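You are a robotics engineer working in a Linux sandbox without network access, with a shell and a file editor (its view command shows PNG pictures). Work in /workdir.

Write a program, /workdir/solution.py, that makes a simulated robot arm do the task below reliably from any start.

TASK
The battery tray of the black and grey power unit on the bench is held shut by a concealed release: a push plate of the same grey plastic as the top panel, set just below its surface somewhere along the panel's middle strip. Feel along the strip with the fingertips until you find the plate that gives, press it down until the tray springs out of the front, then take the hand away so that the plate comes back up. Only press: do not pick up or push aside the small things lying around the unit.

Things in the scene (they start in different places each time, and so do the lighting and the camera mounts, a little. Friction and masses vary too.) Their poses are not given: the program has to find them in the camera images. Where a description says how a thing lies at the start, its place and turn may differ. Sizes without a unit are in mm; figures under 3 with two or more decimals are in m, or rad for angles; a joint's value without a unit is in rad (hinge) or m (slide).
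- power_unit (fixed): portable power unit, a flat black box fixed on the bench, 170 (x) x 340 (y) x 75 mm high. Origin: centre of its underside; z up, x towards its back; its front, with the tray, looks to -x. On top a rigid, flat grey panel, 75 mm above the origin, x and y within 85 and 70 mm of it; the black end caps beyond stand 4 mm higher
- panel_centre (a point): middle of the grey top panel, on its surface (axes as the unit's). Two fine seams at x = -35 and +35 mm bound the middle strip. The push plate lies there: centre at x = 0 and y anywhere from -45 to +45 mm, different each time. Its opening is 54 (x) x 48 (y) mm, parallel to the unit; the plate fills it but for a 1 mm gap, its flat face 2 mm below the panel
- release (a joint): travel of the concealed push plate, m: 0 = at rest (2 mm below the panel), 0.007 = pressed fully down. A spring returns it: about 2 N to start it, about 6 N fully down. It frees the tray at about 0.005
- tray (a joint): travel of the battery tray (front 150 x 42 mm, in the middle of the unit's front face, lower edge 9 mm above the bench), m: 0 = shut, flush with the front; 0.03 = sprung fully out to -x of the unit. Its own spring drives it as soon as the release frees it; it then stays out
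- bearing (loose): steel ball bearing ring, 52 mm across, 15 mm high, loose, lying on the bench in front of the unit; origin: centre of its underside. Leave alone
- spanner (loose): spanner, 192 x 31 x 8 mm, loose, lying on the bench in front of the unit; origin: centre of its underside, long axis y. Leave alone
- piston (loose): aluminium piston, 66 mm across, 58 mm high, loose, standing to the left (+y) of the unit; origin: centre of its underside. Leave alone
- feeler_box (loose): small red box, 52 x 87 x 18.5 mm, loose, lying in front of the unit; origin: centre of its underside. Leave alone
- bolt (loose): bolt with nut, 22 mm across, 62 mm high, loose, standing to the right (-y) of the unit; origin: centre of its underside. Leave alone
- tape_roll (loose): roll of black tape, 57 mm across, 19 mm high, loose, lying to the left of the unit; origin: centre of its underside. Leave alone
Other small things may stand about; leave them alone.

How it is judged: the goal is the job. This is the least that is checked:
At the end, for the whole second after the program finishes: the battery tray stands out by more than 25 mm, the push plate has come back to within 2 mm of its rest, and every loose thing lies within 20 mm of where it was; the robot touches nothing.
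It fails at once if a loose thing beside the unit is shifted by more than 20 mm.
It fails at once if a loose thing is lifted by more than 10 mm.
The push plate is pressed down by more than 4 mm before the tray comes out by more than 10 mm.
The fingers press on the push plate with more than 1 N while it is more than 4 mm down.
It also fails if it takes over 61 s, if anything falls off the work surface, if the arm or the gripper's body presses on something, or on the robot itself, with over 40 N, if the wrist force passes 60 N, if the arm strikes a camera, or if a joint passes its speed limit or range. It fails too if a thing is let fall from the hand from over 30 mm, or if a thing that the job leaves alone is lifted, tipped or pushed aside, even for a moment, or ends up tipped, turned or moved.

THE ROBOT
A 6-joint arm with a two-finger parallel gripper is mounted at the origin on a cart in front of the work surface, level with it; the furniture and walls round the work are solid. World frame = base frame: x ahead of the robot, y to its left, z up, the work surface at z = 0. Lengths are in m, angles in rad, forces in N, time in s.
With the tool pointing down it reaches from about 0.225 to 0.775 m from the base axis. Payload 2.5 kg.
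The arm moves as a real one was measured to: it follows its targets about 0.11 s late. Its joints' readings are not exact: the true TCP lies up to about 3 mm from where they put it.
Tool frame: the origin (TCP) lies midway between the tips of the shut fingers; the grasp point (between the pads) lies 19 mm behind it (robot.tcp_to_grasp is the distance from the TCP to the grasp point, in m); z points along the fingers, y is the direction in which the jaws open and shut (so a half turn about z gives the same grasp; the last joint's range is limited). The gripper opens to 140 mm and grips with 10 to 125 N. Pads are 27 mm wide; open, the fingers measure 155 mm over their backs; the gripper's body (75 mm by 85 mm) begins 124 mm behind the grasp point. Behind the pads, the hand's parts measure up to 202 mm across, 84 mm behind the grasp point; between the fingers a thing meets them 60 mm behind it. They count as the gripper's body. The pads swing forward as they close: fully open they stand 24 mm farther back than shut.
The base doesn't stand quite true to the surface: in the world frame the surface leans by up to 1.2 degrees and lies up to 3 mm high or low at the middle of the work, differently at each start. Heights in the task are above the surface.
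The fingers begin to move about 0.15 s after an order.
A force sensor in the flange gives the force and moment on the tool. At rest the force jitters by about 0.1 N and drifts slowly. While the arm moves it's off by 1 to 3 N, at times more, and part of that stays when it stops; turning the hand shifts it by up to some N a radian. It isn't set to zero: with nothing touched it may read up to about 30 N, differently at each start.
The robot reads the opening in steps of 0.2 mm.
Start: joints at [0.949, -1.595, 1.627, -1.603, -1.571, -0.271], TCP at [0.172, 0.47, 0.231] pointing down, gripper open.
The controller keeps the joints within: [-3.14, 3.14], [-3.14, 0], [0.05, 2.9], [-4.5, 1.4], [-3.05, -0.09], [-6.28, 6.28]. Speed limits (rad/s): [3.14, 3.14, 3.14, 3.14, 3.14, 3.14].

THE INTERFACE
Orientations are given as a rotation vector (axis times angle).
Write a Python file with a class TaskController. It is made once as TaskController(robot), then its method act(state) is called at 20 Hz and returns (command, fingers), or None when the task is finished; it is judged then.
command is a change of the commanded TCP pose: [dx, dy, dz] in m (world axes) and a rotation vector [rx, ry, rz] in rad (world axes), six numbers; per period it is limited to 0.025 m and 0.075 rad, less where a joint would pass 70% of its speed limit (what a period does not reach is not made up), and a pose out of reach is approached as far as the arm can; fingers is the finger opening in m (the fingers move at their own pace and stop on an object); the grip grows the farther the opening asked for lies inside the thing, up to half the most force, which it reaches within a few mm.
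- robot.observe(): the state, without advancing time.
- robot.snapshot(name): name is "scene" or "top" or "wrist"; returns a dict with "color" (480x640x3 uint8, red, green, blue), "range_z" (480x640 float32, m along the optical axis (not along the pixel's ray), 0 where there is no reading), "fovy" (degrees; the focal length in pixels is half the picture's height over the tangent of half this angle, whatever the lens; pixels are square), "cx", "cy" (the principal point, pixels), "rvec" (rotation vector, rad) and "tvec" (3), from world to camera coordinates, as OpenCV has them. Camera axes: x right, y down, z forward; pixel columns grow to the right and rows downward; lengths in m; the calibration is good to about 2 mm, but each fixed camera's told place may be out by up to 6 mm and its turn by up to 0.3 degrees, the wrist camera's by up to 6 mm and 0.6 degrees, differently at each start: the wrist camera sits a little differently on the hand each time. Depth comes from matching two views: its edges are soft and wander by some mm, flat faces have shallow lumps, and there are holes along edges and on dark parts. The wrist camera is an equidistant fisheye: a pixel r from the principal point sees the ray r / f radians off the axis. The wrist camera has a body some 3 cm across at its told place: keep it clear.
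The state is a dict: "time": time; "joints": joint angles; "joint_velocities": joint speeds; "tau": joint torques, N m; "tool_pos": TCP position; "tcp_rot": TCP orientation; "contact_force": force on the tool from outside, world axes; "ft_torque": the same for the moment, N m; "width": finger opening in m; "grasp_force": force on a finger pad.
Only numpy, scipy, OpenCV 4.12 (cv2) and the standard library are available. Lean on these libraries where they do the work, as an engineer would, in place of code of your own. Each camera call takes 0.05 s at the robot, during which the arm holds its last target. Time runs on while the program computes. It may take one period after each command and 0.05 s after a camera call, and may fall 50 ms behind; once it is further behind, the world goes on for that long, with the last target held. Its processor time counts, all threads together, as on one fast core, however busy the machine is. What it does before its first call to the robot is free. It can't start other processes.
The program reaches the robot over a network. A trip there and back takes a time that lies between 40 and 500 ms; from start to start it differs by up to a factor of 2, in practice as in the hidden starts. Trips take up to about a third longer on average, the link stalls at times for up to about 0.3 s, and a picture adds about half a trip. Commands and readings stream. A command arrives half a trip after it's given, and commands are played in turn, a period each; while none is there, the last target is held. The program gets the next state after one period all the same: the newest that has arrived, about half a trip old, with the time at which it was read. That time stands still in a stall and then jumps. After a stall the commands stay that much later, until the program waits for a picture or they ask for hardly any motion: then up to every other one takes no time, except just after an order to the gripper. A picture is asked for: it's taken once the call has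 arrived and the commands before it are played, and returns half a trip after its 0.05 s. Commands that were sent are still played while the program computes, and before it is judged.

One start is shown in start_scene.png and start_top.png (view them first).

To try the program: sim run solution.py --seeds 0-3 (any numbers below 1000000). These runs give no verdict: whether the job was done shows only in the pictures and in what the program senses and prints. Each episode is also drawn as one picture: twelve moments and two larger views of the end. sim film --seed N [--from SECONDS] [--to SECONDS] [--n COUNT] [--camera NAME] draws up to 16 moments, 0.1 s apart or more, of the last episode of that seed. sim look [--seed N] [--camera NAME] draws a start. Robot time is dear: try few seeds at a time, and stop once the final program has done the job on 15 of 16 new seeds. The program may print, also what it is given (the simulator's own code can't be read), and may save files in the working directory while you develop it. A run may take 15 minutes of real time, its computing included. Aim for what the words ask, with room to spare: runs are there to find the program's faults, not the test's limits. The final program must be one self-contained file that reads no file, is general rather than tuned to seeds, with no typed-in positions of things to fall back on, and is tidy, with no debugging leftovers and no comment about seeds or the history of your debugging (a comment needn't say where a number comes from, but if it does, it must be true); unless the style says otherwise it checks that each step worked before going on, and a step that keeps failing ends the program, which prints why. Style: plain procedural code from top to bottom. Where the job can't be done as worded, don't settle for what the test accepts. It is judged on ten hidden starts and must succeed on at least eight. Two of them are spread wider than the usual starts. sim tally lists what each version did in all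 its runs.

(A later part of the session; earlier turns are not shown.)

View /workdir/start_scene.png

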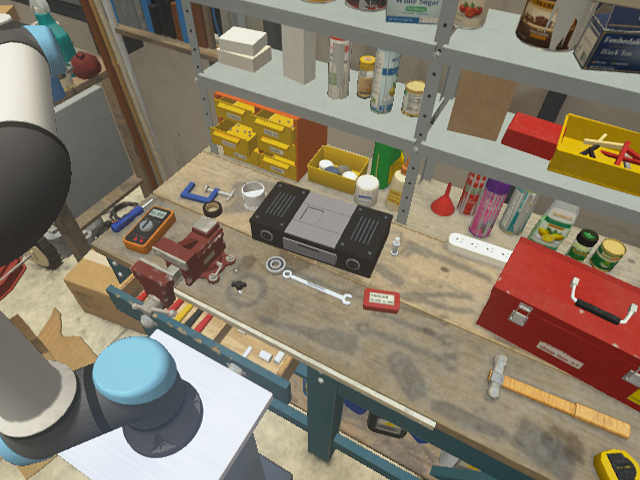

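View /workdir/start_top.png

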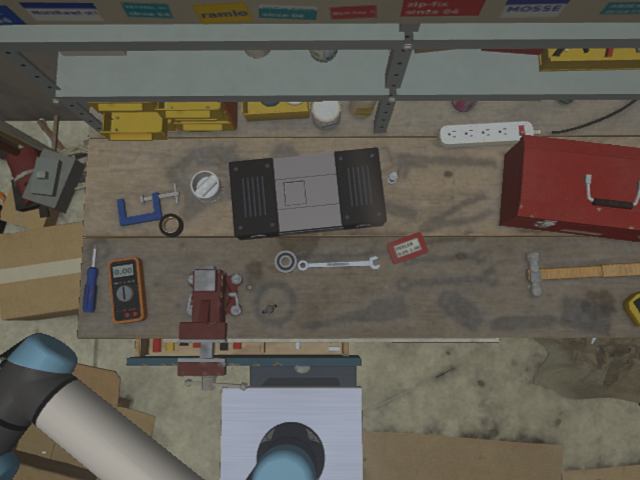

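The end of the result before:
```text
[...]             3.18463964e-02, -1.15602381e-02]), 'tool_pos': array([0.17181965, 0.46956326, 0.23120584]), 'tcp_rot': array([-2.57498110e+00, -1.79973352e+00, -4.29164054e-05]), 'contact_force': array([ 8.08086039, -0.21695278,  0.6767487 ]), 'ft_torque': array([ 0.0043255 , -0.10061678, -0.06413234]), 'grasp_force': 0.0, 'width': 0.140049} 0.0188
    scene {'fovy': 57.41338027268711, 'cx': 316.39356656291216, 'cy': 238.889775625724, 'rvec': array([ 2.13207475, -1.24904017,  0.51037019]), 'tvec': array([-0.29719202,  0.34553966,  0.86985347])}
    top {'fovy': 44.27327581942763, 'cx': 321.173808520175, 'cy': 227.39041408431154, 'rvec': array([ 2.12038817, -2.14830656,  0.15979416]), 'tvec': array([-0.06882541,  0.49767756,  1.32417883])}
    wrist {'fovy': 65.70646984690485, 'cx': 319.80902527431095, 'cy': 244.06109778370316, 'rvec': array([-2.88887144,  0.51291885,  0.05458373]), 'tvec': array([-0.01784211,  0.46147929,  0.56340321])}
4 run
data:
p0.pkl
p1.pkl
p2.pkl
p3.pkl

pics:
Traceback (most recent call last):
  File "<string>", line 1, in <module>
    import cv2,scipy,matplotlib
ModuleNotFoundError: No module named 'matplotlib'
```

```bash
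cd /workdir; cat > an.py <<'E'
import numpy as np, pickle, cv2
from scipy.spatial.transform import Rotation as R
def cloud(s,fish=False):
    f=240/np.tan(np.radians(s['fovy'])/2); v,u=np.mgrid[:480,:640]
    x=(u-s['cx'])/f;y=(v-s['cy'])/f
    if fish:
        r=np.hypot(x,y)+1e-9;k=np.tan(r)/r;x=x*k;y=y*k
    z=s['range_z'];P=np.dstack([x*z,y*z,z]);Rm=R.from_rotvec(s['rvec']).as_matrix()
    return (P-s['tvec'])@Rm, z>0
if __name__=='__main__':
  rows=[]
  for i in range(4):
    d=pickle.load(open(f'data/p{i}.pkl','rb'))
    P,ok=cloud(d['top'])
    h=cv2.applyColorMap(np.clip((P[...,2]+.02)/.14*255,0,255).astype(np.uint8),cv2.COLORMAP_JET);h[~ok]=0
    rows.append(cv2.resize(np.hstack([d['top']['color'][90:300,160:460,::-1],h[90:300,160:460]]),None,fx=1.6,fy=1.6))
    for n in('scene','top','wrist'):
        Rm=R.from_rotvec(d[n]['rvec']).as_matrix();C=-Rm.T@d[n]['tvec'];print(n,C)
    T=R.from_rotvec(d['state']['tcp_rot']).as_matrix()
    print(T.T@(C-d['state']['tool_pos']),(T.T@Rm.T).round(3),T.round(3))
  cv2.imwrite('a.png',np.vstack([np.hstack(rows[:2]),np.hstack(rows[2:])]))
  cv2.imwrite('b.png',d['wrist']['color'][...,::-1])
  for nn in('scene',):
    P,ok=cloud(d[nn]);h=cv2.applyColorMap(np.clip((P[...,2]+.02)/.5*255,0,255).astype(np.uint8),cv2.COLORMAP_JET);h[~ok]=0
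    cv2.imwrite('c.png',np.hstack([h,d['wrist']['color'][...,::-1]]))
  P,ok=cloud(d['top'])
  for v in range(20,250,8):print(v,P[v,300].round(3))
E
python3 an.py
```

View /workdir/a.png

View /workdir/c.png

```text
scene [-0.14972173 -0.41958238  0.88839219]
top [ 0.2884572  -0.09762073  1.39552362]
wrist [0.21275084 0.52796764 0.4546345 ]
[ 0.06891718  0.01836425 -0.22344008] [[-0.001 -0.978 -0.209]
 [ 1.    -0.001 -0.   ]
 [ 0.    -0.209  0.978]] [[ 0.344  0.939  0.   ]
 [ 0.939 -0.344  0.   ]
 [ 0.     0.    -1.   ]]
scene [-0.15472115 -0.40066035  0.8831186 ]
top [ 0.28104962 -0.08666794  1.38541302]
wrist [0.21275403 0.52797053 0.45462898]
[ 0.0689226   0.01837359 -0.22342116] [[-0.001 -0.978 -0.209]
 [ 1.    -0.001 -0.   ]
 [ 0.    -0.209  0.978]] [[ 0.344  0.939  0.   ]
 [ 0.939 -0.344  0.   ]
 [ 0.     0.    -1.   ]]
scene [-0.11091533 -0.38753908  0.90047341]
top [ 0.32977936 -0.06922104  1.37101389]
wrist [0.21275254 0.52797226 0.45463033]
[ 0.06892057  0.01836983 -0.22342915] [[-0.001 -0.978 -0.209]
 [ 1.    -0.001 -0.   ]
 [ 0.    -0.209  0.978]] [[ 0.344  0.939  0.   ]
 [ 0.939 -0.344  0.   ]
 [ 0.     0.    -1.   ]]
scene [-0.1416065  -0.41679174  0.88652276]
top [ 0.30779884 -0.07534101  1.37546609]
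wrist [0.21275484 0.52797126 0.45462753]
[ 0.06892041  0.01837234 -0.22342635] [[-0.001 -0.978 -0.209]
 [ 1.    -0.001 -0.   ]
 [ 0.    -0.209  0.978]] [[ 0.344  0.939  0.   ]
 [ 0.939 -0.344  0.   ]
 [ 0.     0.    -1.   ]]
20 [ 0.752 -0.035  0.55 ]
28 [ 0.756 -0.034  0.519]
36 [ 0.743 -0.034  0.518]
44 [ 0.74  -0.033  0.497]
52 [ 0.826 -0.023  0.289]
60 [ 0.81  -0.023  0.288]
68 [ 0.792 -0.023  0.291]
76 [ 0.774 -0.024  0.294]
84 [ 0.759 -0.023  0.29 ]
92 [ 0.745 -0.023  0.286]
100 [ 0.308 -0.075  1.375]
108 [ 0.817 -0.01   0.004]
116 [ 0.789 -0.012  0.027]
124 [ 0.776 -0.011  0.006]
132 [ 0.757 -0.011  0.002]
140 [ 0.735 -0.011  0.009]
148 [ 0.717 -0.011  0.004]
156 [ 0.692 -0.012  0.022]
164 [ 0.657 -0.015  0.08 ]
172 [ 0.638 -0.015  0.078]
180 [ 0.621 -0.015  0.073]
188 [ 0.602 -0.015  0.074]
196 [ 0.584 -0.015  0.074]
204 [ 0.565 -0.016  0.079]
212 [ 0.546 -0.016  0.083]
220 [ 0.528 -0.016  0.077]
228 [ 0.51  -0.016  0.08 ]
236 [ 0.504 -0.013 -0.002]
244 [ 0.485 -0.013 -0.002]
```

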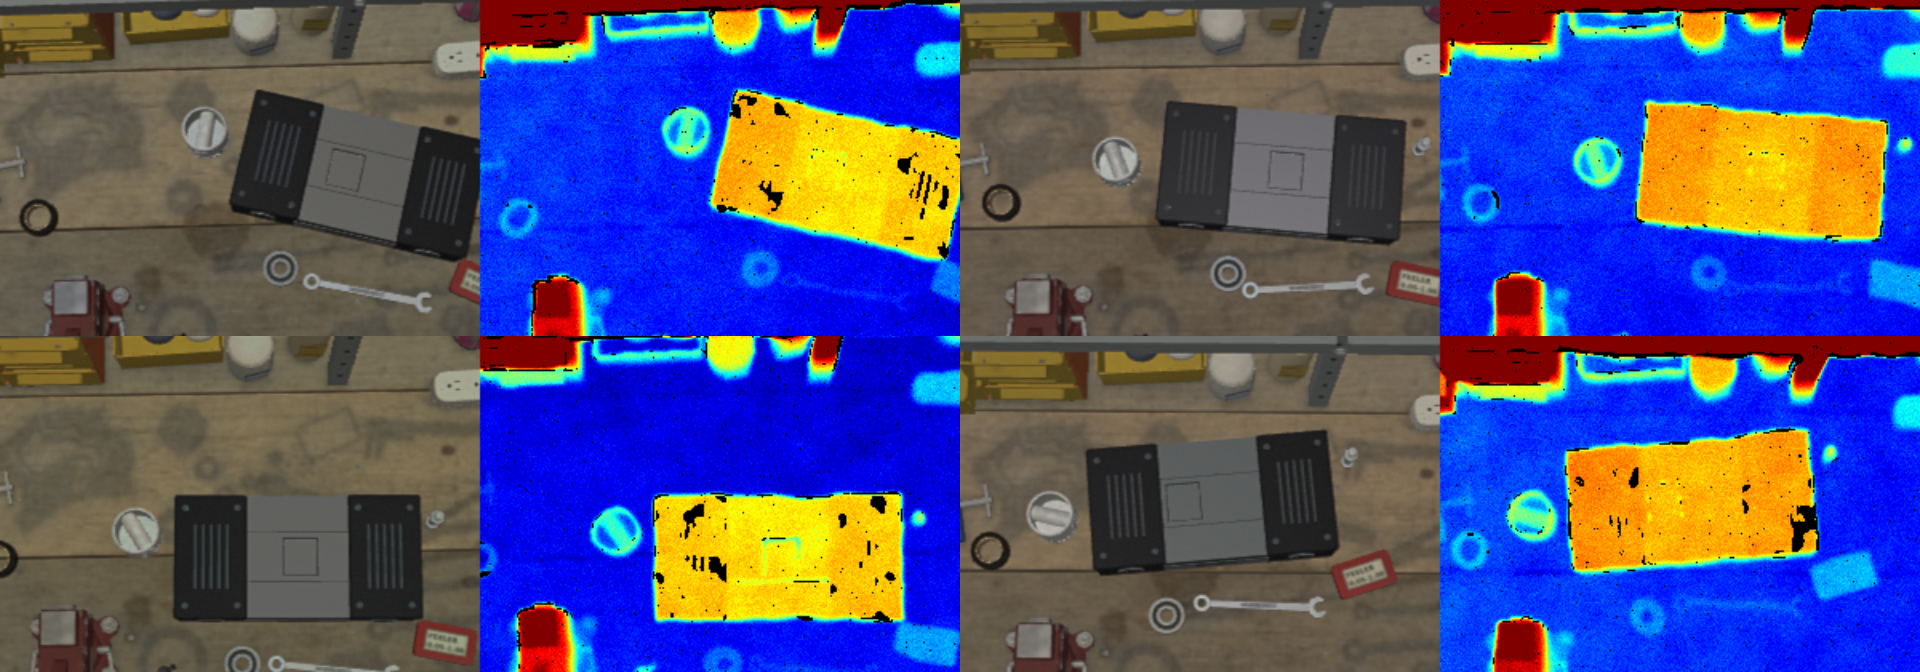

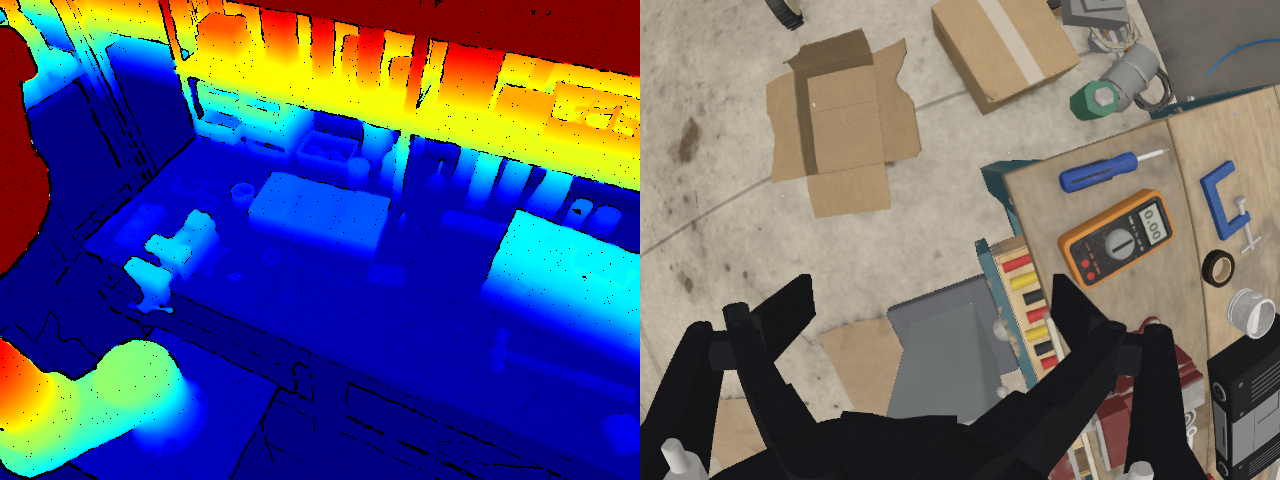

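```bash
cd /workdir; cat > probe2.py <<'E'
import numpy as np, pickle, os, cv2
from scipy.spatial.transform import Rotation as R
def cloud(s,fish=False):
    f=240/np.tan(np.radians(s['fovy'])/2); v,u=np.mgrid[:480,:640]
    x=(u-s['cx'])/f;y=(v-s['cy'])/f
    if fish:
        r=np.hypot(x,y)+1e-9;k=np.tan(r)/r;x=x*k;y=y*k
    z=s['range_z'];P=np.dstack([x*z,y*z,z]);Rm=R.from_rotvec(s['rvec']).as_matrix()
    return (P-s['tvec'])@Rm, z>0
def find(s,fish=False):
    P,ok=cloud(s,fish)
    m=(ok&(P[...,2]>.055)&(P[...,2]<.1)).astype(np.uint8)
    m=cv2.morphologyEx(cv2.morphologyEx(m,cv2.MORPH_CLOSE,np.ones((3,3))),cv2.MORPH_OPEN,np.ones((7,7)))
    n,l=cv2.connectedComponents(m);best=None
    for i in range(1,n):
        p=P[(l==i)&ok]
        if len(p)<500: continue
        c,(a,b),t=cv2.minAreaRect(p[:,:2].astype(np.float32))
        if a>b:a,b,t=b,a,t+90
        e=abs(a-.17)+abs(b-.34)
        if best is None or e<best[0]:best=(e,np.array([*c,np.median(p[:,2])]),np.radians((t+90)%180-90),a,b)
    print(best);return best[1],best[2]
class TaskController:
    def __init__(s, robot):
        s.r=robot;s.g=s.run();s.log=[];s.d={}
    def act(s,st):
        s.st=st
        c=next(s.g,None)
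        if c is None:
            s.d['log']=s.log;pickle.dump(s.d,open('data/q%d.pkl'%len([f for f in os.listdir('data') if f[0]=='q']),'wb'));return None
        s.log.append([st['time'],*s.p,*st['tool_pos'],*st['contact_force'],st['width'],*st['ft_torque']])
        return c,0.0
    def move(s,p,rot,T):
        n=int(T*20);w=(rot*s.R.inv()).as_rotvec();d=p-s.p
        u=np.linspace(0,1,n+1);u=u*u*(3-2*u)
        for k in np.diff(u):
            s.p=s.p+d*k
            yield np.r_[d*k,w*k]
        s.R=rot
    def wait(s,T):
        for _ in range(int(T*20)):yield np.zeros(6)
    def pic(s,k):
        s.d[k]={n:s.r.snapshot(n) for n in('wrist','scene','top')};s.d[k]['st']=s.r.observe()
    def run(s):
        s.p=s.st['tool_pos'].copy();s.R=R.from_rotvec(s.st['tcp_rot'])
        s.d['top']=s.r.snapshot('top');c,yaw=find(s.d['top'])
        rot=R.from_euler('xz',[np.pi,yaw+np.pi]);U=R.from_euler('z',yaw)
        yield from s.move(np.r_[c[:2],.23]+U.apply([-.03,0,0]),rot,3.5)
        yield from s.wait(1);s.pic('hover');print(s.p,s.st['tool_pos'],s.st['joints'])
        find(s.d['hover']['wrist'],True)
        yield from s.move(c+U.apply([0,0,.06]),rot,1)
        yield from s.wait(1);s.pic('low')
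        yield from s.move(c+U.apply([-.058,0,.018]),rot,1)
        yield from s.wait(1.5)
        f0=s.st['contact_force'][2]
        while s.st['contact_force'][2]-f0<15 and s.p[2]>c[2]-.02:
            dz=-.0002 if s.st['contact_force'][2]-f0<4 else -.00003
            if s.p[2]<s.st['tool_pos'][2]-.001 and dz<-.0001: dz=-.00003
            s.p=s.p+[0,0,dz];yield np.array([0,0,dz,0,0,0])
        yield from s.wait(1.5)
        s.pic('touch')
        yield from s.move(s.p+[0,0,.005],rot,.5)
        yield from s.wait(1.5)
E
sim run probe2.py --seeds 0-1; cat > an2.py <<'E'
import pickle,numpy as np,cv2
np.set_printoptions(suppress=True,linewidth=200,precision=2)
rows=[]
for i in range(2):
    d=pickle.load(open(f'data/q{i}.pkl','rb'));L=np.array(d['log'])
    rows.append(np.hstack([d[k]['wrist']['color'][...,::-1] for k in('hover','low','touch')]))
    for r in L[::4]:print(np.r_[r[0],r[1:4]*1e3,(r[4:7]-r[1:4])*1e3,r[7:10]-L[0,7:10],r[10]*1e3])
cv2.imwrite('a.png',np.vstack(rows))
E
python3 an2.py
```

View /workdir/a.png

```text
seed 0: ran (21.43 s, 0.05 s of it while the program computed)
  peaks (forces smoothed over 0.04 s; joint_speed as a share of its limit): {'wrist_N': 19.78, 'joint_speed': 0.48}
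  printed:
    (0.021269490718841516, array([ 0.59536278, -0.05331124,  0.08002434]), np.float64(0.08107996435459763), 0.18293887376785278, 0.34833061695098877)
    [ 0.56546134 -0.05574098  0.23      ] [ 0.565464   -0.05574508  0.23000914] [-0.336336 -1.428432  1.4535   -1.595868 -1.5708   -3.558984]
    (0.04024984478950497, array([ 0.60183436, -0.05450477,  0.08432466]), np.float64(0.10282871100862176), 0.1854844093322754, 0.3647654354572296)
seed 1: ran (20.18 s, 0.05 s of it while the program computed)
  peaks (forces smoothed over 0.04 s; joint_speed as a share of its limit): {'wrist_N': 25.81, 'joint_speed': 0.52}
  printed:
    (0.013723050951957666, array([ 0.47946158, -0.13511726,  0.07338895]), np.float64(-0.014586000132309483), 0.17753605544567108, 0.3461869955062866)
    [ 0.44946477 -0.1346797   0.23      ] [ 0.44946452 -0.13466452  0.22999752] [-0.580728 -1.670136  1.700856 -1.601508 -1.570788 -3.707772]
    (0.037764316201209985, array([ 0.49209753, -0.14968793,  0.0793463 ]), np.float64(-0.012794624825067684), 0.18340159952640533, 0.3643627166748047)
seed 0 drawn, picture: /workdir/pics/film_6_0.png
seed 1 drawn, picture: /workdir/pics/film_6_1.png
2 run
[  0.   171.99 469.19 231.2   -0.17   0.37   0.     0.     0.     0.   140.05]
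[  0.37 175.87 460.75 231.18  -3.97   8.67   0.01  -0.02   0.11  -0.07 140.05]
[  0.55 184.41 442.16 231.14 -10.39  22.51  -0.04   0.2    1.53   0.37 111.49]
[  0.77 196.99 414.78 231.09 -15.3   33.34   0.05   0.39   1.75  -0.79  57.29]
[  0.96 213.   379.96 231.02 -20.34  44.46   0.12   1.61   1.16  -0.9    9.4 ]
[  1.16 231.79 339.04 230.94 -24.71  54.09   0.17  -0.36   0.96  -1.66   0.  ]
[  1.36 252.77 293.4  230.85 -27.94  61.32   0.2    2.41   2.3    0.62   0.  ]
[  1.56 275.3  244.37 230.75 -30.19  66.4    0.23   1.4    3.35   0.11   0.  ]
[  1.76 298.76 193.31 230.65 -31.6   69.62   0.22   1.05   3.7   -0.12   0.  ]
[  1.95 322.53 141.57 230.55 -33.17  73.15   0.21   4.39   6.11  -0.92   0.  ]
[  2.16 345.99  90.51 230.45 -31.95  70.56   0.19   4.08   7.28  -1.09   0.  ]
[  2.36 368.52  41.48 230.35 -30.88  68.22   0.17   2.45   7.4    0.8    0.  ]
[  2.55 389.49  -4.16 230.26 -29.93  66.02   0.18   2.14   8.67  -1.14   0.  ]
[  2.76 408.29 -45.08 230.18 -26.26  57.86   0.17   0.83   8.41   2.44   0.  ]
[  2.96 424.29 -79.9  230.11 -22.67  49.85   0.15  -0.59   8.94   0.06   0.  ]
[   3.16  436.88 -107.28  230.05  -18.23   39.99    0.1     1.81    9.43   -0.02    0.  ]
[   3.37  445.42 -125.87  230.02  -12.42   27.17    0.05   -0.57   10.26   -0.83    0.  ]
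[   3.56  449.3  -134.31  230.     -6.73   14.69    0.     -0.45   10.62   -0.74    0.  ]
[   3.76  449.46 -134.68  230.     -1.26    2.7    -0.06    0.32   11.14   -0.68    0.  ]
[   3.95  449.46 -134.68  230.     -0.05    0.07   -0.04   -0.44   11.28   -0.26    0.  ]
[   4.16  449.46 -134.68  230.     -0.     -0.     -0.01   -0.51   11.42    0.03    0.  ]
[   4.37  449.46 -134.68  230.      0.     -0.     -0.     -0.43   11.36    0.03    0.  ]
[   4.57  449.46 -134.68  230.     -0.      0.      0.     -0.46   11.63   -0.09    0.  ]
[   5.47  451.29 -134.71  224.13   -1.82    0.03    5.87   -0.57   11.64   -0.04    0.  ]
[   5.67  457.92 -134.8   202.78   -7.53    0.06   24.64   -0.63   10.89    0.52    0.  ]
[   5.87  466.71 -134.93  174.47  -11.33    0.07   37.04   -0.04   11.1     0.74    0.  ]
[   6.07  474.77 -135.05  148.48  -11.29    0.1    36.75    0.38   10.22    1.55    0.  ]
[   6.27  479.24 -135.11  134.09   -7.29    0.08   23.52   -0.36   11.29    0.8     0.  ]
[   6.47  479.46 -135.12  133.39   -1.62    0.09    4.71   -0.04   11.14   -0.85    0.  ]
[   6.67  479.46 -135.12  133.39   -0.1     0.04    0.06   -0.17   11.08    0.51    0.  ]
[   6.86  479.46 -135.12  133.39    0.      0.01    0.01   -0.06   11.49    0.24    0.  ]
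[   7.08  479.46 -135.12  133.39   -0.     -0.01    0.     -0.13   11.31    0.41    0.  ]
[   7.27  479.46 -135.12  133.39   -0.      0.01    0.01    0.05   11.23    0.29    0.  ]
[   8.12  475.94 -135.07  130.84    3.52   -0.05    2.55   -0.24   11.16    0.41    0.  ]
[   8.33  463.12 -134.88  121.56   14.52   -0.24   10.49    0.06   10.92    0.58    0.  ]
[   8.53  446.13 -134.63  109.25   21.99   -0.34   15.9    -0.19   11.17   -0.09    0.  ]
[   8.73  430.53 -134.4    97.95   21.33   -0.35   15.45    0.59   10.78   -0.46    0.  ]
[   8.93  421.89 -134.28   91.69   14.12   -0.22   10.24   -1.17   11.33   -0.61    0.  ]
[   9.13  421.47 -134.27   91.39    2.56   -0.02    1.88   -0.74   11.09    0.19    0.  ]
[   9.33  421.47 -134.27   91.39    0.05   -0.      0.05   -0.05   11.24    0.26    0.  ]
[   9.53  421.47 -134.27   91.39   -0.01   -0.01   -0.     -0.16   11.06    0.14    0.  ]
[   9.73  421.47 -134.27   91.39   -0.     -0.01   -0.     -0.08   11.24    0.26    0.  ]
[   9.93  421.47 -134.27   91.39   -0.01   -0.     -0.      0.18   11.47    0.27    0.  ]
[  10.12  421.47 -134.27   91.39   -0.01    0.     -0.01   -0.1    11.37    0.44    0.  ]
[  10.32  421.47 -134.27   91.39    0.01   -0.      0.     -0.08   11.25    0.33    0.  ]
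[  10.53  421.47 -134.27   91.19   -0.     -0.      0.2    -0.38   11.23    0.17    0.  ]
[  10.72  421.47 -134.27   90.39    0.02   -0.      0.97   -0.11   11.09    0.05    0.  ]
[  10.93  421.47 -134.27   89.59   -0.     -0.      1.06   -0.07   11.1     0.29    0.  ]
[  11.12  421.47 -134.27   88.79   -0.      0.01    1.09    0.15   11.32    0.08    0.  ]
[  11.33  421.47 -134.27   87.99   -0.     -0.      1.06   -0.12   11.32    0.17    0.  ]
[  11.53  421.47 -134.27   87.19   -0.01    0.      1.09   -0.04   10.93    0.01    0.  ]
[  11.72  421.47 -134.27   86.39    0.     -0.01    1.1    -0.13   10.75    0.23    0.  ]
[  11.93  421.47 -134.27   85.59   -0.01    0.01    1.06    0.07   10.78    0.22    0.  ]
[  12.13  421.47 -134.27   84.79   -0.      0.01    1.07   -0.23   10.84    0.04    0.  ]
[  12.32  421.47 -134.27   83.99   -0.01    0.      1.1     0.14   10.9     0.19    0.  ]
[  12.53  421.47 -134.27   83.19   -0.     -0.      1.1    -0.27   10.88    0.54    0.  ]
[  12.73  421.47 -134.27   82.39   -0.      0.      1.07   -0.4    10.94    0.76    0.  ]
[  12.93  421.47 -134.27   81.59   -0.01    0.01    1.06   -0.16   11.3     0.49    0.  ]
[  13.13  421.47 -134.27   80.79   -0.01    0.      1.06   -0.22   11.08    0.81    0.  ]
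[  13.33  421.47 -134.27   79.99   -0.01    0.01    1.06   -0.13   11.25    0.45    0.  ]
[  13.53  421.47 -134.27   79.19   -0.     -0.      1.07   -0.24   11.23    0.63    0.  ]
[  13.72  421.47 -134.27   78.39   -0.      0.      1.11   -0.17   11.21    0.18    0.  ]
[  13.93  421.47 -134.27   77.59   -0.01    0.01    1.09   -0.2    11.43    0.03    0.  ]
[  14.13  421.47 -134.27   76.79   -0.01    0.01    1.05   -0.31   11.32    0.12    0.  ]
[  14.33  421.47 -134.27   75.99   -0.      0.01    1.06   -0.25   10.94    0.27    0.  ]
[  14.53  421.47 -134.27   75.53    0.04   -0.06    1.01   -4.24   13.65   10.99    0.  ]
[  14.73  421.47 -134.27   75.53    0.09   -0.11    0.91   -9.1    16.71   23.48    0.  ]
[  14.93  421.47 -134.27   75.53    0.1    -0.12    0.9    -9.28   16.74   23.88    0.  ]
[  15.12  421.47 -134.27   75.53    0.1    -0.12    0.9    -9.2    16.59   23.89    0.  ]
[  15.33  421.47 -134.27   75.53    0.09   -0.12    0.89   -9.22   16.6    23.67    0.  ]
[  15.53  421.47 -134.27   75.53    0.1    -0.12    0.9    -9.19   16.64   23.71    0.  ]
[  15.73  421.47 -134.27   75.53    0.1    -0.12    0.9    -9.03   16.71   23.69    0.  ]
[  15.93  421.47 -134.27   75.53    0.09   -0.12    0.9    -9.27   16.61   23.79    0.  ]
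[  16.82  421.47 -134.27   76.05    0.09   -0.12    0.38   -9.46   16.56   24.      0.  ]
[  17.01  421.47 -134.27   78.77    0.07   -0.09   -2.28   -7.03   15.23   17.42    0.  ]
[  17.22  421.47 -134.27   80.53   -0.01    0.01   -2.69   -0.35   11.38   -0.26    0.  ]
[  17.42  421.47 -134.27   80.53    0.02   -0.01   -0.35   -0.33   11.17   -0.27    0.  ]
[  17.62  421.47 -134.27   80.53    0.      0.     -0.     -0.22   11.26   -0.23    0.  ]
[  17.81  421.47 -134.27   80.53   -0.01    0.01   -0.01   -0.13   11.13   -0.01    0.  ]
[  18.01  421.47 -134.27   80.53   -0.01    0.     -0.     -0.11   11.25   -0.15    0.  ]
[  18.21  421.47 -134.27   80.53   -0.02    0.01   -0.01   -0.31   11.29   -0.42    0.  ]
[  18.41  421.47 -134.27   80.53   -0.01    0.     -0.     -0.14   11.03   -0.1     0.  ]
[  18.62  421.47 -134.27   80.53   -0.      0.01   -0.      0.11   11.41   -0.24    0.  ]
[  0.   172.06 469.24 231.19  -0.24   0.32   0.     0.     0.     0.   140.05]
[  0.35 177.56 461.9  231.18  -5.58   7.45   0.02  -0.14   0.83   0.28 140.05]
[  0.55 189.67 445.74 231.14 -14.92  19.92   0.03  -0.7    0.69  -1.21 103.11]
[  0.74 207.51 421.93 231.08 -23.86  31.87   0.07  -2.44   0.2   -0.43  55.23]
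[  0.95 230.19 391.66 231.02 -30.44  40.74   0.11  -2.41  -0.45  -0.82   3.08]
[  1.15 256.85 356.09 230.94 -36.29  48.65   0.16  -2.1    0.69  -0.17   0.  ]
[  1.35 286.58 316.41 230.85 -40.9   54.9    0.16  -4.73   1.57  -1.97   0.  ]
[  1.55 318.53 273.78 230.75 -44.27  59.51   0.18  -5.71   0.97   0.31   0.  ]
[  1.74 351.79 229.4  230.65 -47.74  64.24   0.21  -6.4   -0.13   0.23   0.  ]
[  1.94 385.49 184.42 230.55 -48.71  65.58   0.21  -6.33  -1.79  -0.56   0.  ]
[  2.14 418.76 140.03 230.44 -48.41  65.2    0.18 -10.72  -1.49   0.35   0.  ]
[  2.34 450.7   97.41 230.35 -46.85  63.08   0.2   -9.81  -2.99  -0.08   0.  ]
[  2.55 480.43  57.72 230.26 -42.68  57.45   0.2  -11.53  -5.76  -0.06   0.  ]
[  2.75 507.09  22.16 230.18 -38.66  51.98   0.19 -10.84  -5.83  -1.63   0.  ]
[  2.95 529.77  -8.12 230.11 -33.37  44.83   0.16 -11.13  -8.57   0.74   0.  ]
[  3.15 547.61 -31.92 230.05 -26.84  36.02   0.11 -11.56  -9.91  -0.57   0.  ]
[  3.35 559.72 -48.08 230.02 -19.06  25.52   0.05 -12.35 -12.55   0.25   0.  ]
[  3.55 565.22 -55.42 230.   -10.03  13.39  -0.01 -11.3  -12.69  -0.98   0.  ]
[  3.74 565.46 -55.74 230.    -2.18   2.88   0.02 -11.85 -12.7   -0.22   0.  ]
[  3.94 565.46 -55.74 230.    -0.07   0.06  -0.05 -12.   -12.02  -0.33   0.  ]
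[  4.15 565.46 -55.74 230.     0.     0.    -0.   -12.21 -11.87   0.05   0.  ]
[  4.34 565.46 -55.74 230.     0.     0.     0.   -11.92 -12.11  -0.01   0.  ]
[  4.53 565.46 -55.74 230.     0.    -0.     0.01 -12.05 -11.98  -0.26   0.  ]
[  5.41 567.28 -55.59 224.53  -1.81  -0.13   5.46 -11.98 -11.98  -0.02   0.  ]
[  5.6  573.89 -55.06 204.65  -7.36  -0.62  22.66 -12.35 -12.3    0.85   0.  ]
[  5.81 582.65 -54.34 178.29 -10.44  -0.91  31.93 -11.35 -12.38   0.8    0.  ]
[  6.01 590.69 -53.69 154.08 -10.17  -0.86  30.91 -11.57 -11.5    0.87   0.  ]
[  6.22 595.15 -53.33 140.68  -6.31  -0.52  19.   -11.93 -13.96   0.4    0.  ]
[  6.41 595.36 -53.31 140.02  -1.28  -0.07   3.54 -11.67 -12.32  -0.52   0.  ]
[  6.61 595.36 -53.31 140.02  -0.08   0.01  -0.   -11.77 -12.13  -0.03   0.  ]
[  6.81 595.36 -53.31 140.02   0.01   0.02   0.01 -11.73 -12.43   0.13   0.  ]
[  7.02 595.36 -53.31 140.02  -0.     0.01   0.01 -11.93 -12.18   0.16   0.  ]
[  7.21 595.36 -53.31 140.02   0.     0.     0.   -12.04 -12.3    0.22   0.  ]
[  8.   591.85 -53.6  137.47   3.51   0.29   2.56 -11.84 -12.06   0.21   0.  ]
[  8.2  579.07 -54.63 128.19  13.99   1.1   10.13 -11.7  -12.03   0.54   0.  ]
[  8.39 562.14 -56.01 115.88  20.52   1.63  14.88 -11.45 -12.57   1.     0.  ]
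[  8.59 546.59 -57.27 104.59  19.86   1.58  14.41 -11.5  -12.44  -0.69   0.  ]
[  8.8  537.97 -57.97  98.33  11.66   0.93   8.49 -11.2  -12.1   -0.43   0.  ]
[  9.   537.55 -58.01  98.02   1.94   0.18   1.44 -12.1  -12.89   0.31   0.  ]
[  9.2  537.55 -58.01  98.02   0.04   0.     0.05 -11.7  -12.5   -0.07   0.  ]
[  9.39 537.55 -58.01  98.02  -0.     0.01   0.01 -11.86 -12.23   0.14   0.  ]
[  9.6  537.55 -58.01  98.02  -0.     0.02  -0.   -11.67 -12.44   0.19   0.  ]
[  9.79 537.55 -58.01  98.02  -0.    -0.    -0.01 -11.76 -12.27   0.03   0.  ]
[ 10.   537.55 -58.01  98.02  -0.     0.01  -0.   -11.57 -12.51   0.1    0.  ]
[ 10.19 537.55 -58.01  98.02   0.01   0.     0.01 -11.47 -12.25   0.27   0.  ]
[ 10.4  537.55 -58.01  97.82   0.     0.     0.21 -11.74 -12.41   0.08   0.  ]
[ 10.6  537.55 -58.01  97.02   0.01   0.     0.98 -11.38 -12.42   0.45   0.  ]
[ 10.79 537.55 -58.01  96.22  -0.    -0.     1.14 -12.06 -12.69   0.22   0.  ]
[ 11.   537.55 -58.01  95.42  -0.     0.     1.1  -11.44 -12.3   -0.1    0.  ]
[ 11.2  537.55 -58.01  94.62  -0.     0.01   1.1  -11.85 -12.2   -0.04   0.  ]
[ 11.39 537.55 -58.01  93.82   0.     0.     1.13 -11.93 -12.46   0.15   0.  ]
[ 11.58 537.55 -58.01  93.02  -0.     0.01   1.16 -11.83 -12.32  -0.12   0.  ]
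[ 11.79 537.55 -58.01  92.22  -0.     0.01   1.14 -11.61 -12.36  -0.27   0.  ]
[ 12.   537.55 -58.01  91.42  -0.01   0.01   1.1  -11.52 -12.39  -0.03   0.  ]
[ 12.2  537.55 -58.01  90.62   0.01   0.01   1.11 -11.45 -12.4    0.23   0.  ]
[ 12.4  537.55 -58.01  89.82   0.     0.     1.11 -12.   -12.06   0.1    0.  ]
[ 12.59 537.55 -58.01  89.02   0.     0.01   1.14 -11.82 -11.95   0.03   0.  ]
[ 12.8  537.55 -58.01  88.22  -0.     0.     1.11 -11.66 -11.91   0.27   0.  ]
[ 13.   537.55 -58.01  87.42   0.     0.     1.11 -11.44 -12.45   0.12   0.  ]
[ 13.2  537.55 -58.01  86.62   0.     0.     1.1  -11.52 -12.17   0.46   0.  ]
[ 13.39 537.55 -58.01  85.82  -0.     0.02   1.13 -11.44 -12.39   0.27   0.  ]
[ 13.6  537.55 -58.01  85.02  -0.     0.01   1.11 -11.98 -12.31   0.12   0.  ]
[ 13.78 537.55 -58.01  84.22  -0.01   0.01   1.17 -11.72 -12.2    0.33   0.  ]
[ 13.99 537.55 -58.01  83.42   0.     0.01   1.14 -11.98 -12.3    0.63   0.  ]
[ 14.2  537.55 -58.01  82.62  -0.01   0.01   1.1  -11.72 -12.07   0.22   0.  ]
[ 14.39 537.55 -58.01  81.82  -0.     0.     1.15 -11.84 -12.25   0.2    0.  ]
[ 14.6  537.55 -58.01  81.02  -0.     0.01   1.1  -11.79 -12.05   0.34   0.  ]
[ 14.8  537.55 -58.01  80.22  -0.     0.01   1.11 -11.87 -12.43   0.12   0.  ]
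[ 15.   537.55 -58.01  79.42  -0.     0.     1.11 -11.9  -12.44  -0.02   0.  ]
[ 15.2  537.55 -58.01  78.62  -0.     0.     1.1  -11.97 -12.59   0.2    0.  ]
[ 15.4  537.55 -58.01  77.82  -0.01   0.02   1.1  -11.82 -12.47   0.26   0.  ]
[ 15.59 537.55 -58.01  77.02  -0.     0.01   1.14 -11.91 -12.66   0.29   0.  ]
[ 15.8  537.55 -58.01  76.73   0.04  -0.01   0.97 -16.56 -10.97  10.92   0.  ]
[ 15.99 537.55 -58.01  76.7    0.07  -0.03   0.95 -19.73 -10.24  17.22   0.  ]
[ 16.2  537.55 -58.01  76.7    0.09  -0.03   0.95 -19.99 -10.14  17.82   0.  ]
[ 16.39 537.55 -58.01  76.7    0.08  -0.01   0.95 -20.02 -10.07  17.99   0.  ]
[ 16.59 537.55 -58.01  76.7    0.08  -0.02   0.94 -20.07 -10.22  17.8    0.  ]
[ 16.8  537.55 -58.01  76.7    0.08  -0.01   0.93 -19.93 -10.08  18.12   0.  ]
[ 17.   537.55 -58.01  76.7    0.09  -0.02   0.95 -20.04 -10.1   18.01   0.  ]
[ 17.19 537.55 -58.01  76.7    0.09  -0.03   0.95 -20.01 -10.11  18.04   0.  ]
[ 17.4  537.55 -58.01  76.84   0.08  -0.01   0.79 -20.28 -10.14  18.06   0.  ]
[ 18.23 537.55 -58.01  79.2    0.08  -0.01  -1.52 -18.92 -10.67  15.23   0.  ]
[ 18.43 537.55 -58.01  81.56  -0.02   0.01  -2.97 -11.96 -12.22   0.33   0.  ]
[ 18.63 537.55 -58.01  81.7    0.02  -0.01  -0.56 -11.7  -12.19  -0.4    0.  ]
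[ 18.82 537.55 -58.01  81.7    0.01   0.01  -0.   -11.87 -11.99  -0.13   0.  ]
[ 19.02 537.55 -58.01  81.7   -0.     0.01   0.   -11.7  -12.4   -0.37   0.  ]
[ 19.23 537.55 -58.01  81.7   -0.01   0.01   0.   -11.74 -12.02   0.06   0.  ]
[ 19.43 537.55 -58.01  81.7   -0.01   0.     0.01 -11.76 -12.14  -0.01   0.  ]
[ 19.62 537.55 -58.01  81.7   -0.     0.     0.01 -11.64 -12.22  -0.31   0.  ]
[ 19.83 537.55 -58.01  81.7   -0.     0.01   0.01 -11.68 -12.14  -0.14   0.  ]
```

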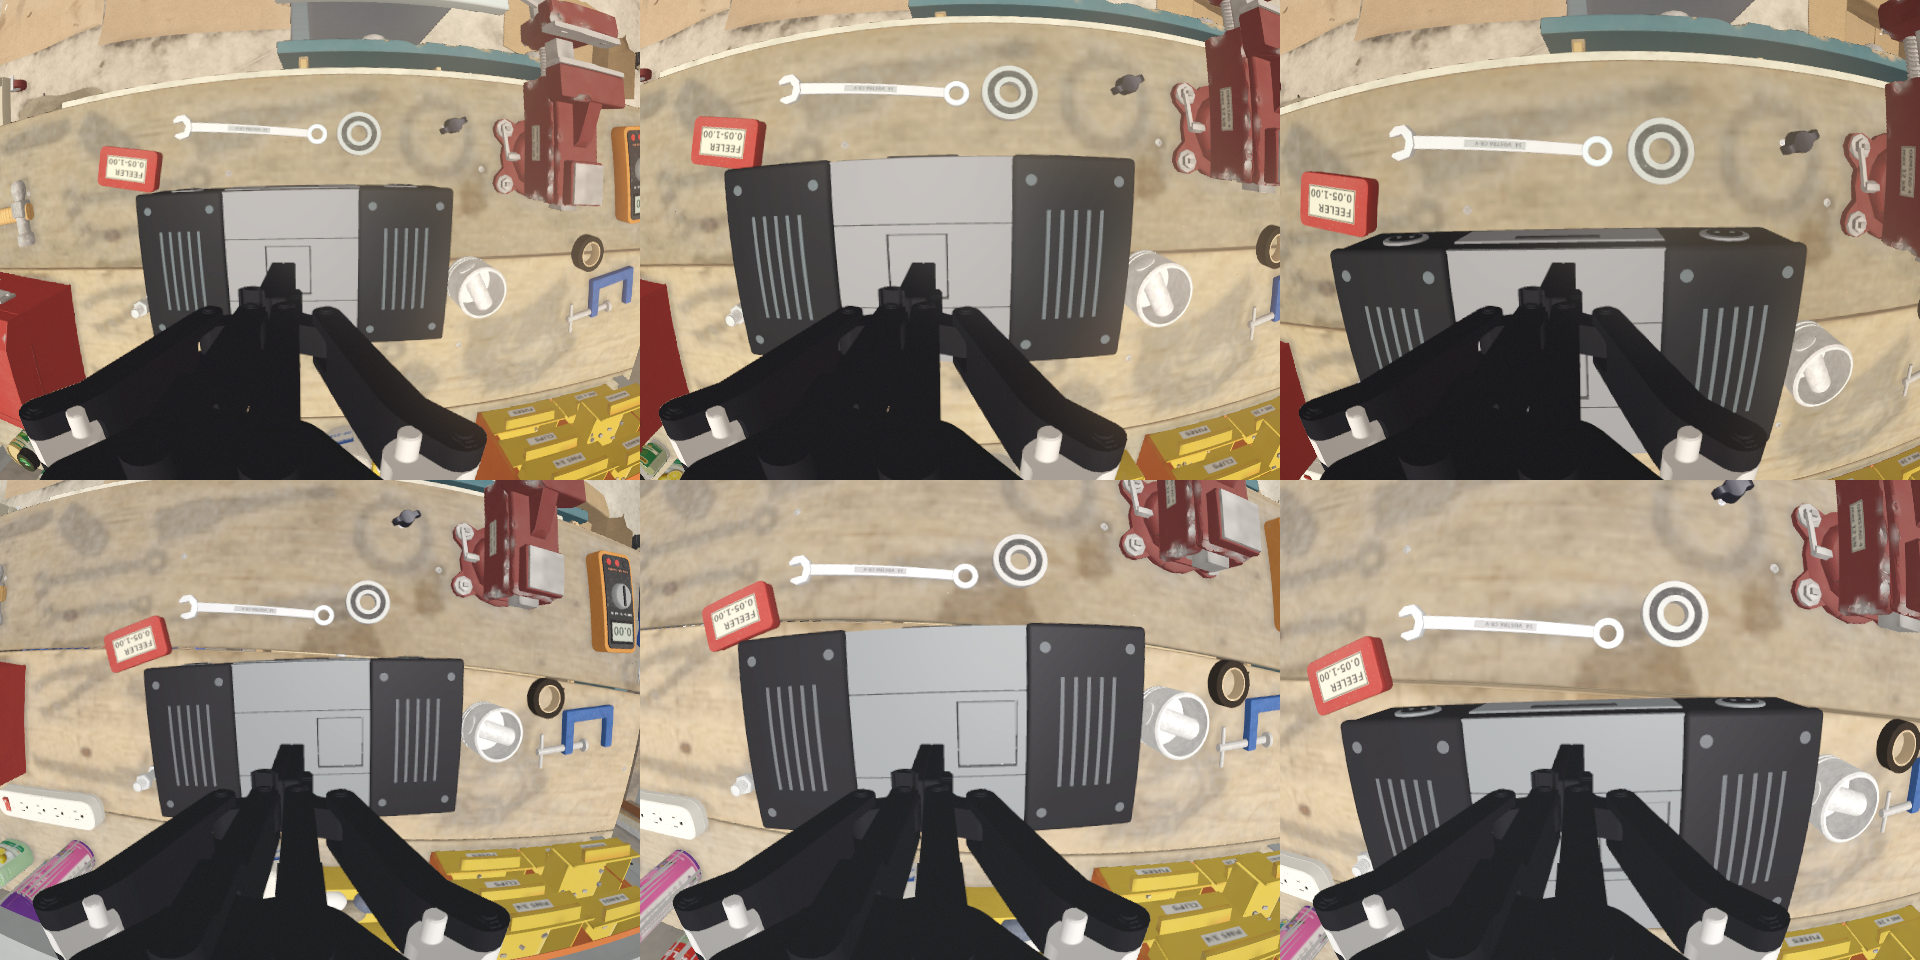

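```bash
cd /workdir; cat > solution.py <<'E'
"""Open the power unit's battery tray by feeling for its concealed push plate.

The cameras find the unit and its grey panel. The shut fingertips then tap along
the middle strip until a spot gives, press it until the tray is seen to be out,
and let the plate back up. Lengths are in m, forces in N, times in s.
"""
import cv2
import numpy as np
from scipy.ndimage import gaussian_filter1d
from scipy.spatial.transform import Rotation

PERIOD = 0.05

# The unit. Its frame here has the origin at the centre of the panel's surface.
UNIT_DEPTH, UNIT_LENGTH, PANEL_HEIGHT = 0.170, 0.340, 0.075
PANEL_WIDTH = 0.140
SEAM_X = -0.035
PLATE_RECESS, PLATE_TRAVEL = 0.002, 0.007
TRAY_OUT = 0.025

# Feeling. The shut tips fit the plate's opening over about 34 mm of the strip.
PAD_WIDTH = 0.027
RIGID_X = -0.056                # between the front edge and the seam
TAP_STEP = 0.018
TAP_YS = -0.044 + TAP_STEP * np.arange(6)
GIVE_DEPTH = PLATE_RECESS + 0.0025
TOUCH_FORCE, PRESS_FORCE = 7.0, 9.0
CREEP_SPEED = 0.003
MAX_LEAD = 0.0008               # the arm pushes with some 25 N per mm of lead
HOP_HEIGHT, LOOK_HEIGHT = 0.004, 0.065
TRIES = 3


class StepFailed(Exception):
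    """A step did not work; the message says why."""


# ---------------------------------------------------------------- vision

def camera_model(shot):
    """Focal length, world-to-camera rotation and world position of a camera."""
    focal = shot["color"].shape[0] / 2 / np.tan(np.radians(shot["fovy"]) / 2)
    turn = Rotation.from_rotvec(shot["rvec"]).as_matrix()
    return focal, turn, -turn.T @ shot["tvec"]


def back_project(shot, u, v, depth, fisheye):
    """World points of pixels (u, v) at the given depths along the optical axis."""
    focal, turn, place = camera_model(shot)
    x, y = (u - shot["cx"]) / focal, (v - shot["cy"]) / focal
    if fisheye:
        angle = np.maximum(np.hypot(x, y), 1e-9)
        x, y = x * np.tan(angle) / angle, y * np.tan(angle) / angle
    return np.stack([x * depth, y * depth, depth], axis=-1) @ turn + place


def point_cloud(shot, fisheye):
    v, u = np.nonzero(shot["range_z"] > 0)
    return back_project(shot, u, v, shot["range_z"][v, u], fisheye)


def wrist_pixels(shot, points):
    """Pixels (n x 2) at which the wrist camera sees world points."""
    focal, turn, place = camera_model(shot)
    matrix = np.array([[focal, 0, shot["cx"]], [0, focal, shot["cy"]], [0, 0, 1]])
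    seen = (points.reshape(-1, 1, 3) - place) @ turn.T
    return cv2.fisheye.distortPoints(seen[..., :2] / seen[..., 2:], matrix, np.zeros(4))[:, 0]


def find_unit(shot):
    """Rough panel centre and unit axes: match the unit's outline to a height map."""
    cell, corner, shape = 0.004, np.array([0.1, -0.65]), (220, 325)
    points = point_cloud(shot, fisheye=False)
    points = points[np.abs(points[:, 2] - PANEL_HEIGHT) < 0.022]
    limits = np.c_[corner, corner + cell * np.array(shape)]
    raised = np.histogram2d(points[:, 0], points[:, 1], shape, limits)[0] > 0
    raised = raised.astype(np.float32)

    half = 55
    x, y = np.mgrid[-half:half + 1, -half:half + 1] * cell
    best = (-np.inf, None, None)
    for yaw in np.radians(np.arange(-50, 50.1, 1.0)):
        outside = np.maximum(np.abs(x * np.cos(yaw) + y * np.sin(yaw)) - UNIT_DEPTH / 2,
                             np.abs(y * np.cos(yaw) - x * np.sin(yaw)) - UNIT_LENGTH / 2)
        outline = np.clip(-outside / cell, -1, 1) * (outside < 0.025)
        outline = (outline / outline[outline > 0].sum()).astype(np.float32)
        _, score, _, (col, row) = cv2.minMaxLoc(cv2.matchTemplate(raised, outline, cv2.TM_CCORR))
        if score > best[0]:
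            best = (score, corner + cell * (np.array([row, col]) + half + 0.5), yaw)
    score, middle, yaw = best
    if score < 0.6:
        raise StepFailed(f"no shape like the unit in the top picture (match {score:.2f})")
    return np.r_[middle, PANEL_HEIGHT], Rotation.from_euler("z", yaw)


def wrist_camera_error(shot, state):
    """How far the wrist camera misplaces the shut fingertips, seen against the panel."""
    tool = Rotation.from_rotvec(state["tcp_rot"])
    tip = state["tool_pos"] + tool.apply([PAD_WIDTH / 2, 0, 0])
    reach = 30
    left, top = np.round(wrist_pixels(shot, tip)[0]).astype(int) - reach
    grey = cv2.cvtColor(shot["color"], cv2.COLOR_RGB2GRAY)
    window = grey[top:top + 2 * reach, left:left + 2 * reach]
    dark = (window < 0.5 * np.median(window[:8])).astype(np.uint8)
    rows, cols = np.nonzero(cv2.morphologyEx(dark, cv2.MORPH_OPEN, np.ones((5, 5), np.uint8)))
    if rows.size == 0 or rows.min() == 0:
        raise StepFailed("the fingertips do not stand out against the panel")
    end = rows < rows.min() + 3
    _, turn, place = camera_model(shot)
    depth = (turn @ (tip - place))[2]
    return back_project(shot, left + cols[end].mean(), top + rows.min(), depth, True) - tip


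def find_panel(shot, rough, axes):
    """Panel centre as the wrist camera sees it, from its side edges and front seam."""
    cell = 0.0005
    xs, ys = np.arange(-0.065, -0.005, cell), np.arange(-0.110, 0.110, cell)
    grid = np.stack(np.meshgrid(xs, ys, [0.0], indexing="ij"), axis=-1).reshape(-1, 3)
    pixels = wrist_pixels(shot, rough + axes.apply(grid)).reshape(len(xs), len(ys), 2)
    grey = cv2.cvtColor(shot["color"], cv2.COLOR_RGB2GRAY).astype(np.float32)
    plan = cv2.remap(grey, pixels.astype(np.float32), None, cv2.INTER_LINEAR)

    slope = gaussian_filter1d(np.median(plan, axis=0), 2, order=1)
    right, left = ys[slope.argmax()], ys[slope.argmin()]
    if abs(left - right - PANEL_WIDTH) > 0.012:
        raise StepFailed("the panel's side edges are not in the wrist picture")

    # Averaged beside the darkest columns' share, only a line right across the panel remains.
    panel = plan[:, (ys > right + 0.005) & (ys < left - 0.005)]
    lines = np.median(gaussian_filter1d(panel, 3, axis=0, order=2), axis=1)
    if lines.max() < 0.0005 * np.median(panel):
        raise StepFailed("the panel's front seam is not in the wrist picture")

    # The panel's known width gives its true distance along the rays.
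    place = camera_model(shot)[2]
    seam = rough + axes.apply([xs[lines.argmax()], (left + right) / 2, 0])
    seam = place + (seam - place) * PANEL_WIDTH / (left - right)
    return seam - axes.apply([SEAM_X, 0, 0])


def tray_travel(shot, centre, axes):
    """How far the tray stands out of the unit's front in a wrist picture."""
    x, y, z = axes.inv().apply(point_cloud(shot, fisheye=True) - centre).T
    out = -x - UNIT_DEPTH / 2
    tray = (np.abs(y) < 0.06) & (out > 0) & (out < 0.045) & (z > -0.042) & (z < -0.012)
    return np.percentile(out[tray], 97) if tray.sum() > 200 else 0.0


# ---------------------------------------------------------------- motion
# These are generators: each yields one command per period. `arm` is the
# controller, with the newest state and the commanded pose.

def hold(arm, seconds):
    for _ in range(round(seconds / PERIOD)):
        yield np.zeros(6)


def glide(arm, goal, seconds, turn=None):
    """Move the commanded pose smoothly to a goal, without waiting for the arm."""
    turn = arm.turn if turn is None else turn
    change = np.r_[goal - arm.target, (turn * arm.turn.inv()).as_rotvec()]
    share = np.linspace(0, 1, round(seconds / PERIOD) + 1)
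    for part in np.diff(share * share * (3 - 2 * share)):
        yield change * part
    arm.target, arm.turn = goal, turn


def settle(arm):
    """Wait until the arm stands at its commanded position."""
    for _ in range(round(3.0 / PERIOD)):
        if np.linalg.norm(arm.state["tool_pos"] - arm.target) < 0.0004:
            return
        yield np.zeros(6)
    raise StepFailed(f"the arm did not reach {arm.target.round(3)}")


def read_force(arm):
    """Mean upward force reading with the arm at rest."""
    yield from hold(arm, 0.1)
    readings = []
    for _ in range(5):
        yield np.zeros(6)
        readings.append(arm.state["contact_force"][2])
    return np.mean(readings)


def rise_to(arm, height, seconds):
    yield from glide(arm, np.r_[arm.target[:2], height], seconds)


def hop_to(arm, spot):
    """Lift the tips off, carry them over and stop just above a spot on the panel."""
    yield from rise_to(arm, spot[2] + HOP_HEIGHT, 0.3)
    distance = np.linalg.norm(spot[:2] - arm.target[:2])
    yield from glide(arm, spot + [0, 0, HOP_HEIGHT], 0.3 + distance / 0.1)
    yield from rise_to(arm, spot[2] + HOP_HEIGHT / 2, 0.15)
    yield from settle(arm)


def creep_down(arm, floor, force):
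    """Lower the tips until they meet `force` (True) or come down to `floor` (False).

    The command never leads the newest reading by more than MAX_LEAD, which
    bounds the push on a rigid surface however late the readings are.
    """
    zero = yield from read_force(arm)
    for _ in range(round(20.0 / PERIOD)):
        height = arm.state["tool_pos"][2]
        if arm.state["contact_force"][2] - zero > force:
            return True
        if height <= floor:
            return False
        step = np.clip(arm.target[2] - (height - MAX_LEAD), 0, CREEP_SPEED * PERIOD)
        arm.target = arm.target - [0, 0, step]
        yield np.array([0, 0, -step, 0, 0, 0])
    raise StepFailed("the tips neither met anything firm nor came down")


# ---------------------------------------------------------------- the job

def look(arm, camera, interpret):
    """Interpret a picture, taking a new one if that fails."""
    for _ in range(TRIES):
        try:
            return interpret(arm.robot.snapshot(camera))
        except StepFailed as error:
            failure = error
    raise failure


def locate_panel(arm):
    """Bring the hand over the unit; return the panel's centre, its axes and the camera's error."""
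    rough, axes = look(arm, "top", find_unit)

    # The wrist camera goes on the robot's side: clear of the shelves, and facing the tray.
    down = axes * Rotation.from_euler("y", np.pi)
    yield from glide(arm, np.r_[rough[:2], arm.target[2]], 3.5, down)
    yield from rise_to(arm, rough[2] + LOOK_HEIGHT, 1.0)
    yield from settle(arm)
    yield from hold(arm, 0.2)
    if arm.state["width"] > 0.003:
        raise StepFailed("the fingers did not shut")

    seen, error = look(arm, "wrist", lambda shot: (find_panel(shot, rough, axes),
                                                   wrist_camera_error(shot, arm.state)))
    return seen - error, axes, error


def touch_panel(arm, centre, axes):
    """Return the height at which the tips meet the rigid panel, beside the strip."""
    spot = centre + axes.apply([RIGID_X, TAP_YS[0], 0])
    yield from glide(arm, spot + [0, 0, 0.014], 1.2)
    yield from settle(arm)
    if not (yield from creep_down(arm, spot[2] - 0.014, TOUCH_FORCE)):
        raise StepFailed("the tips met no panel where the camera saw it")
    return arm.state["tool_pos"][2]


def feel_for_plate(arm, centre, axes, surface):
    """Tap along the strip; return the spot, at panel height, where the plate lies."""
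    for y in TAP_YS:
        spot = np.r_[(centre + axes.apply([0, y, 0]))[:2], surface]
        yield from hop_to(arm, spot)
        if not (yield from creep_down(arm, surface - GIVE_DEPTH, TOUCH_FORCE)):
            print(f"the strip gives at y = {1000 * y:+.0f} mm")
            # The tips have only just cleared the near rim, so the middle lies further on.
            return spot + axes.apply([0, 0.45 * TAP_STEP, 0])
        surface = arm.state["tool_pos"][2]
    raise StepFailed("nothing gave along the strip")


def press_plate(arm, spot, seen_centre, axes):
    """Press the plate until the tray is seen to be out; return the height pressed to."""
    floor = spot[2] - PLATE_RECESS - PLATE_TRAVEL - 0.002
    for shift in (0, -0.007, 0.007):
        yield from hop_to(arm, spot + axes.apply([0, shift, 0]))
        yield from creep_down(arm, floor, PRESS_FORCE)
        yield from hold(arm, 0.4)
        bottom = arm.state["tool_pos"][2]
        travel = tray_travel(arm.robot.snapshot("wrist"), seen_centre, axes)
        print(f"pressed {1000 * (spot[2] - bottom):.1f} mm below the panel, "
              f"tray out by {1000 * travel:.0f} mm")
        if travel > TRAY_OUT:
            return bottom
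    raise StepFailed("the tray did not spring out")


def release_plate(arm, bottom, surface):
    """Let the plate up, checking that its spring still bears on the tips near its rest."""
    yield from rise_to(arm, bottom + PLATE_TRAVEL - 0.0015, 0.6)
    yield from settle(arm)
    loaded = yield from read_force(arm)
    yield from rise_to(arm, surface + HOP_HEIGHT, 0.6)
    yield from settle(arm)
    spring = loaded - (yield from read_force(arm))
    if spring < 0.8:
        raise StepFailed(f"the plate was not felt to come back up ({spring:.1f} N)")
    print(f"the plate came back up, pushing with {spring:.1f} N")


def open_tray(arm):
    arm.target = np.array(arm.state["tool_pos"])
    arm.turn = Rotation.from_rotvec(arm.state["tcp_rot"])
    clear_height = PANEL_HEIGHT + LOOK_HEIGHT
    try:
        centre, axes, camera_error = yield from locate_panel(arm)
        surface = yield from touch_panel(arm, centre, axes)
        spot = yield from feel_for_plate(arm, centre, axes, surface)
        bottom = yield from press_plate(arm, spot, centre + camera_error, axes)
        yield from release_plate(arm, bottom, spot[2])
        print("done: the tray is open")
    except StepFailed as error:
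        print(f"stopped: {error}")
    yield from rise_to(arm, max(clear_height, arm.target[2]), 1.0)
    yield from hold(arm, 0.8)


class TaskController:
    def __init__(self, robot):
        self.robot = robot
        self.state = self.target = self.turn = None
        self.job = open_tray(self)

    def act(self, state):
        self.state = state
        command = next(self.job, None)
        return None if command is None else (command, 0.0)
E
cat > t.py <<'E'
import pickle,time,numpy as np,solution as S
np.set_printoptions(precision=4,suppress=True)
for i in range(4):
    d=pickle.load(open(f'data/p{i}.pkl','rb'));t=time.process_time();c,a=S.find_unit(d['top']);print(c,a.as_rotvec(degrees=True),time.process_time()-t)
for i in range(2):
    d=pickle.load(open(f'data/q{i}.pkl','rb'));c,a=S.find_unit(d['top']);print(c,a.as_rotvec(degrees=True),'touch',d['touch']['st']['tool_pos'])
    for k in('hover','low','touch'):
        w=d[k]['wrist']
        try:
            p=S.find_panel(w,c,a);print(k,p,S.tray_travel(w,p,a));e=S.wrist_camera_error(w,d[k]['st']);print('  err',e,p-e)
        except S.StepFailed as e:print(k,e)
E
python3 t.py
```

```text
[ 0.562 -0.22   0.075] [  0.   0. -15.] 0.44362419
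[ 0.562 -0.168  0.075] [ 0.  0. -6.] 0.38360965000000014
[ 0.478 -0.136  0.075] [ 0.  0. -1.] 0.4385121569999999
[ 0.594 -0.052  0.075] [0. 0. 5.] 0.4225778200000003
[ 0.478 -0.136  0.075] [ 0.  0. -1.] touch [ 0.4216 -0.1344  0.0764]
hover [ 0.4893 -0.148   0.0777] 0.002720823856193738
  err [ 0.004  -0.0049  0.0009] [ 0.4852 -0.1431  0.0768]
low [ 0.4888 -0.1476  0.078 ] 0.0031261332351976896
  err [ 0.004  -0.0049  0.0009] [ 0.4848 -0.1427  0.0771]
touch the panel's side edges are not in the wrist picture
[ 0.594 -0.052  0.075] [0. 0. 5.] touch [ 0.5376 -0.058   0.0776]
hover [ 0.5975 -0.0537  0.079 ] 0.0034520578194384526
  err [0.0047 0.0007 0.001 ] [ 0.5928 -0.0544  0.078 ]
low [ 0.597  -0.0532  0.0801] 0.0
  err [0.0052 0.0012 0.0011] [ 0.5917 -0.0544  0.0789]
touch the panel's side edges are not in the wrist picture
```

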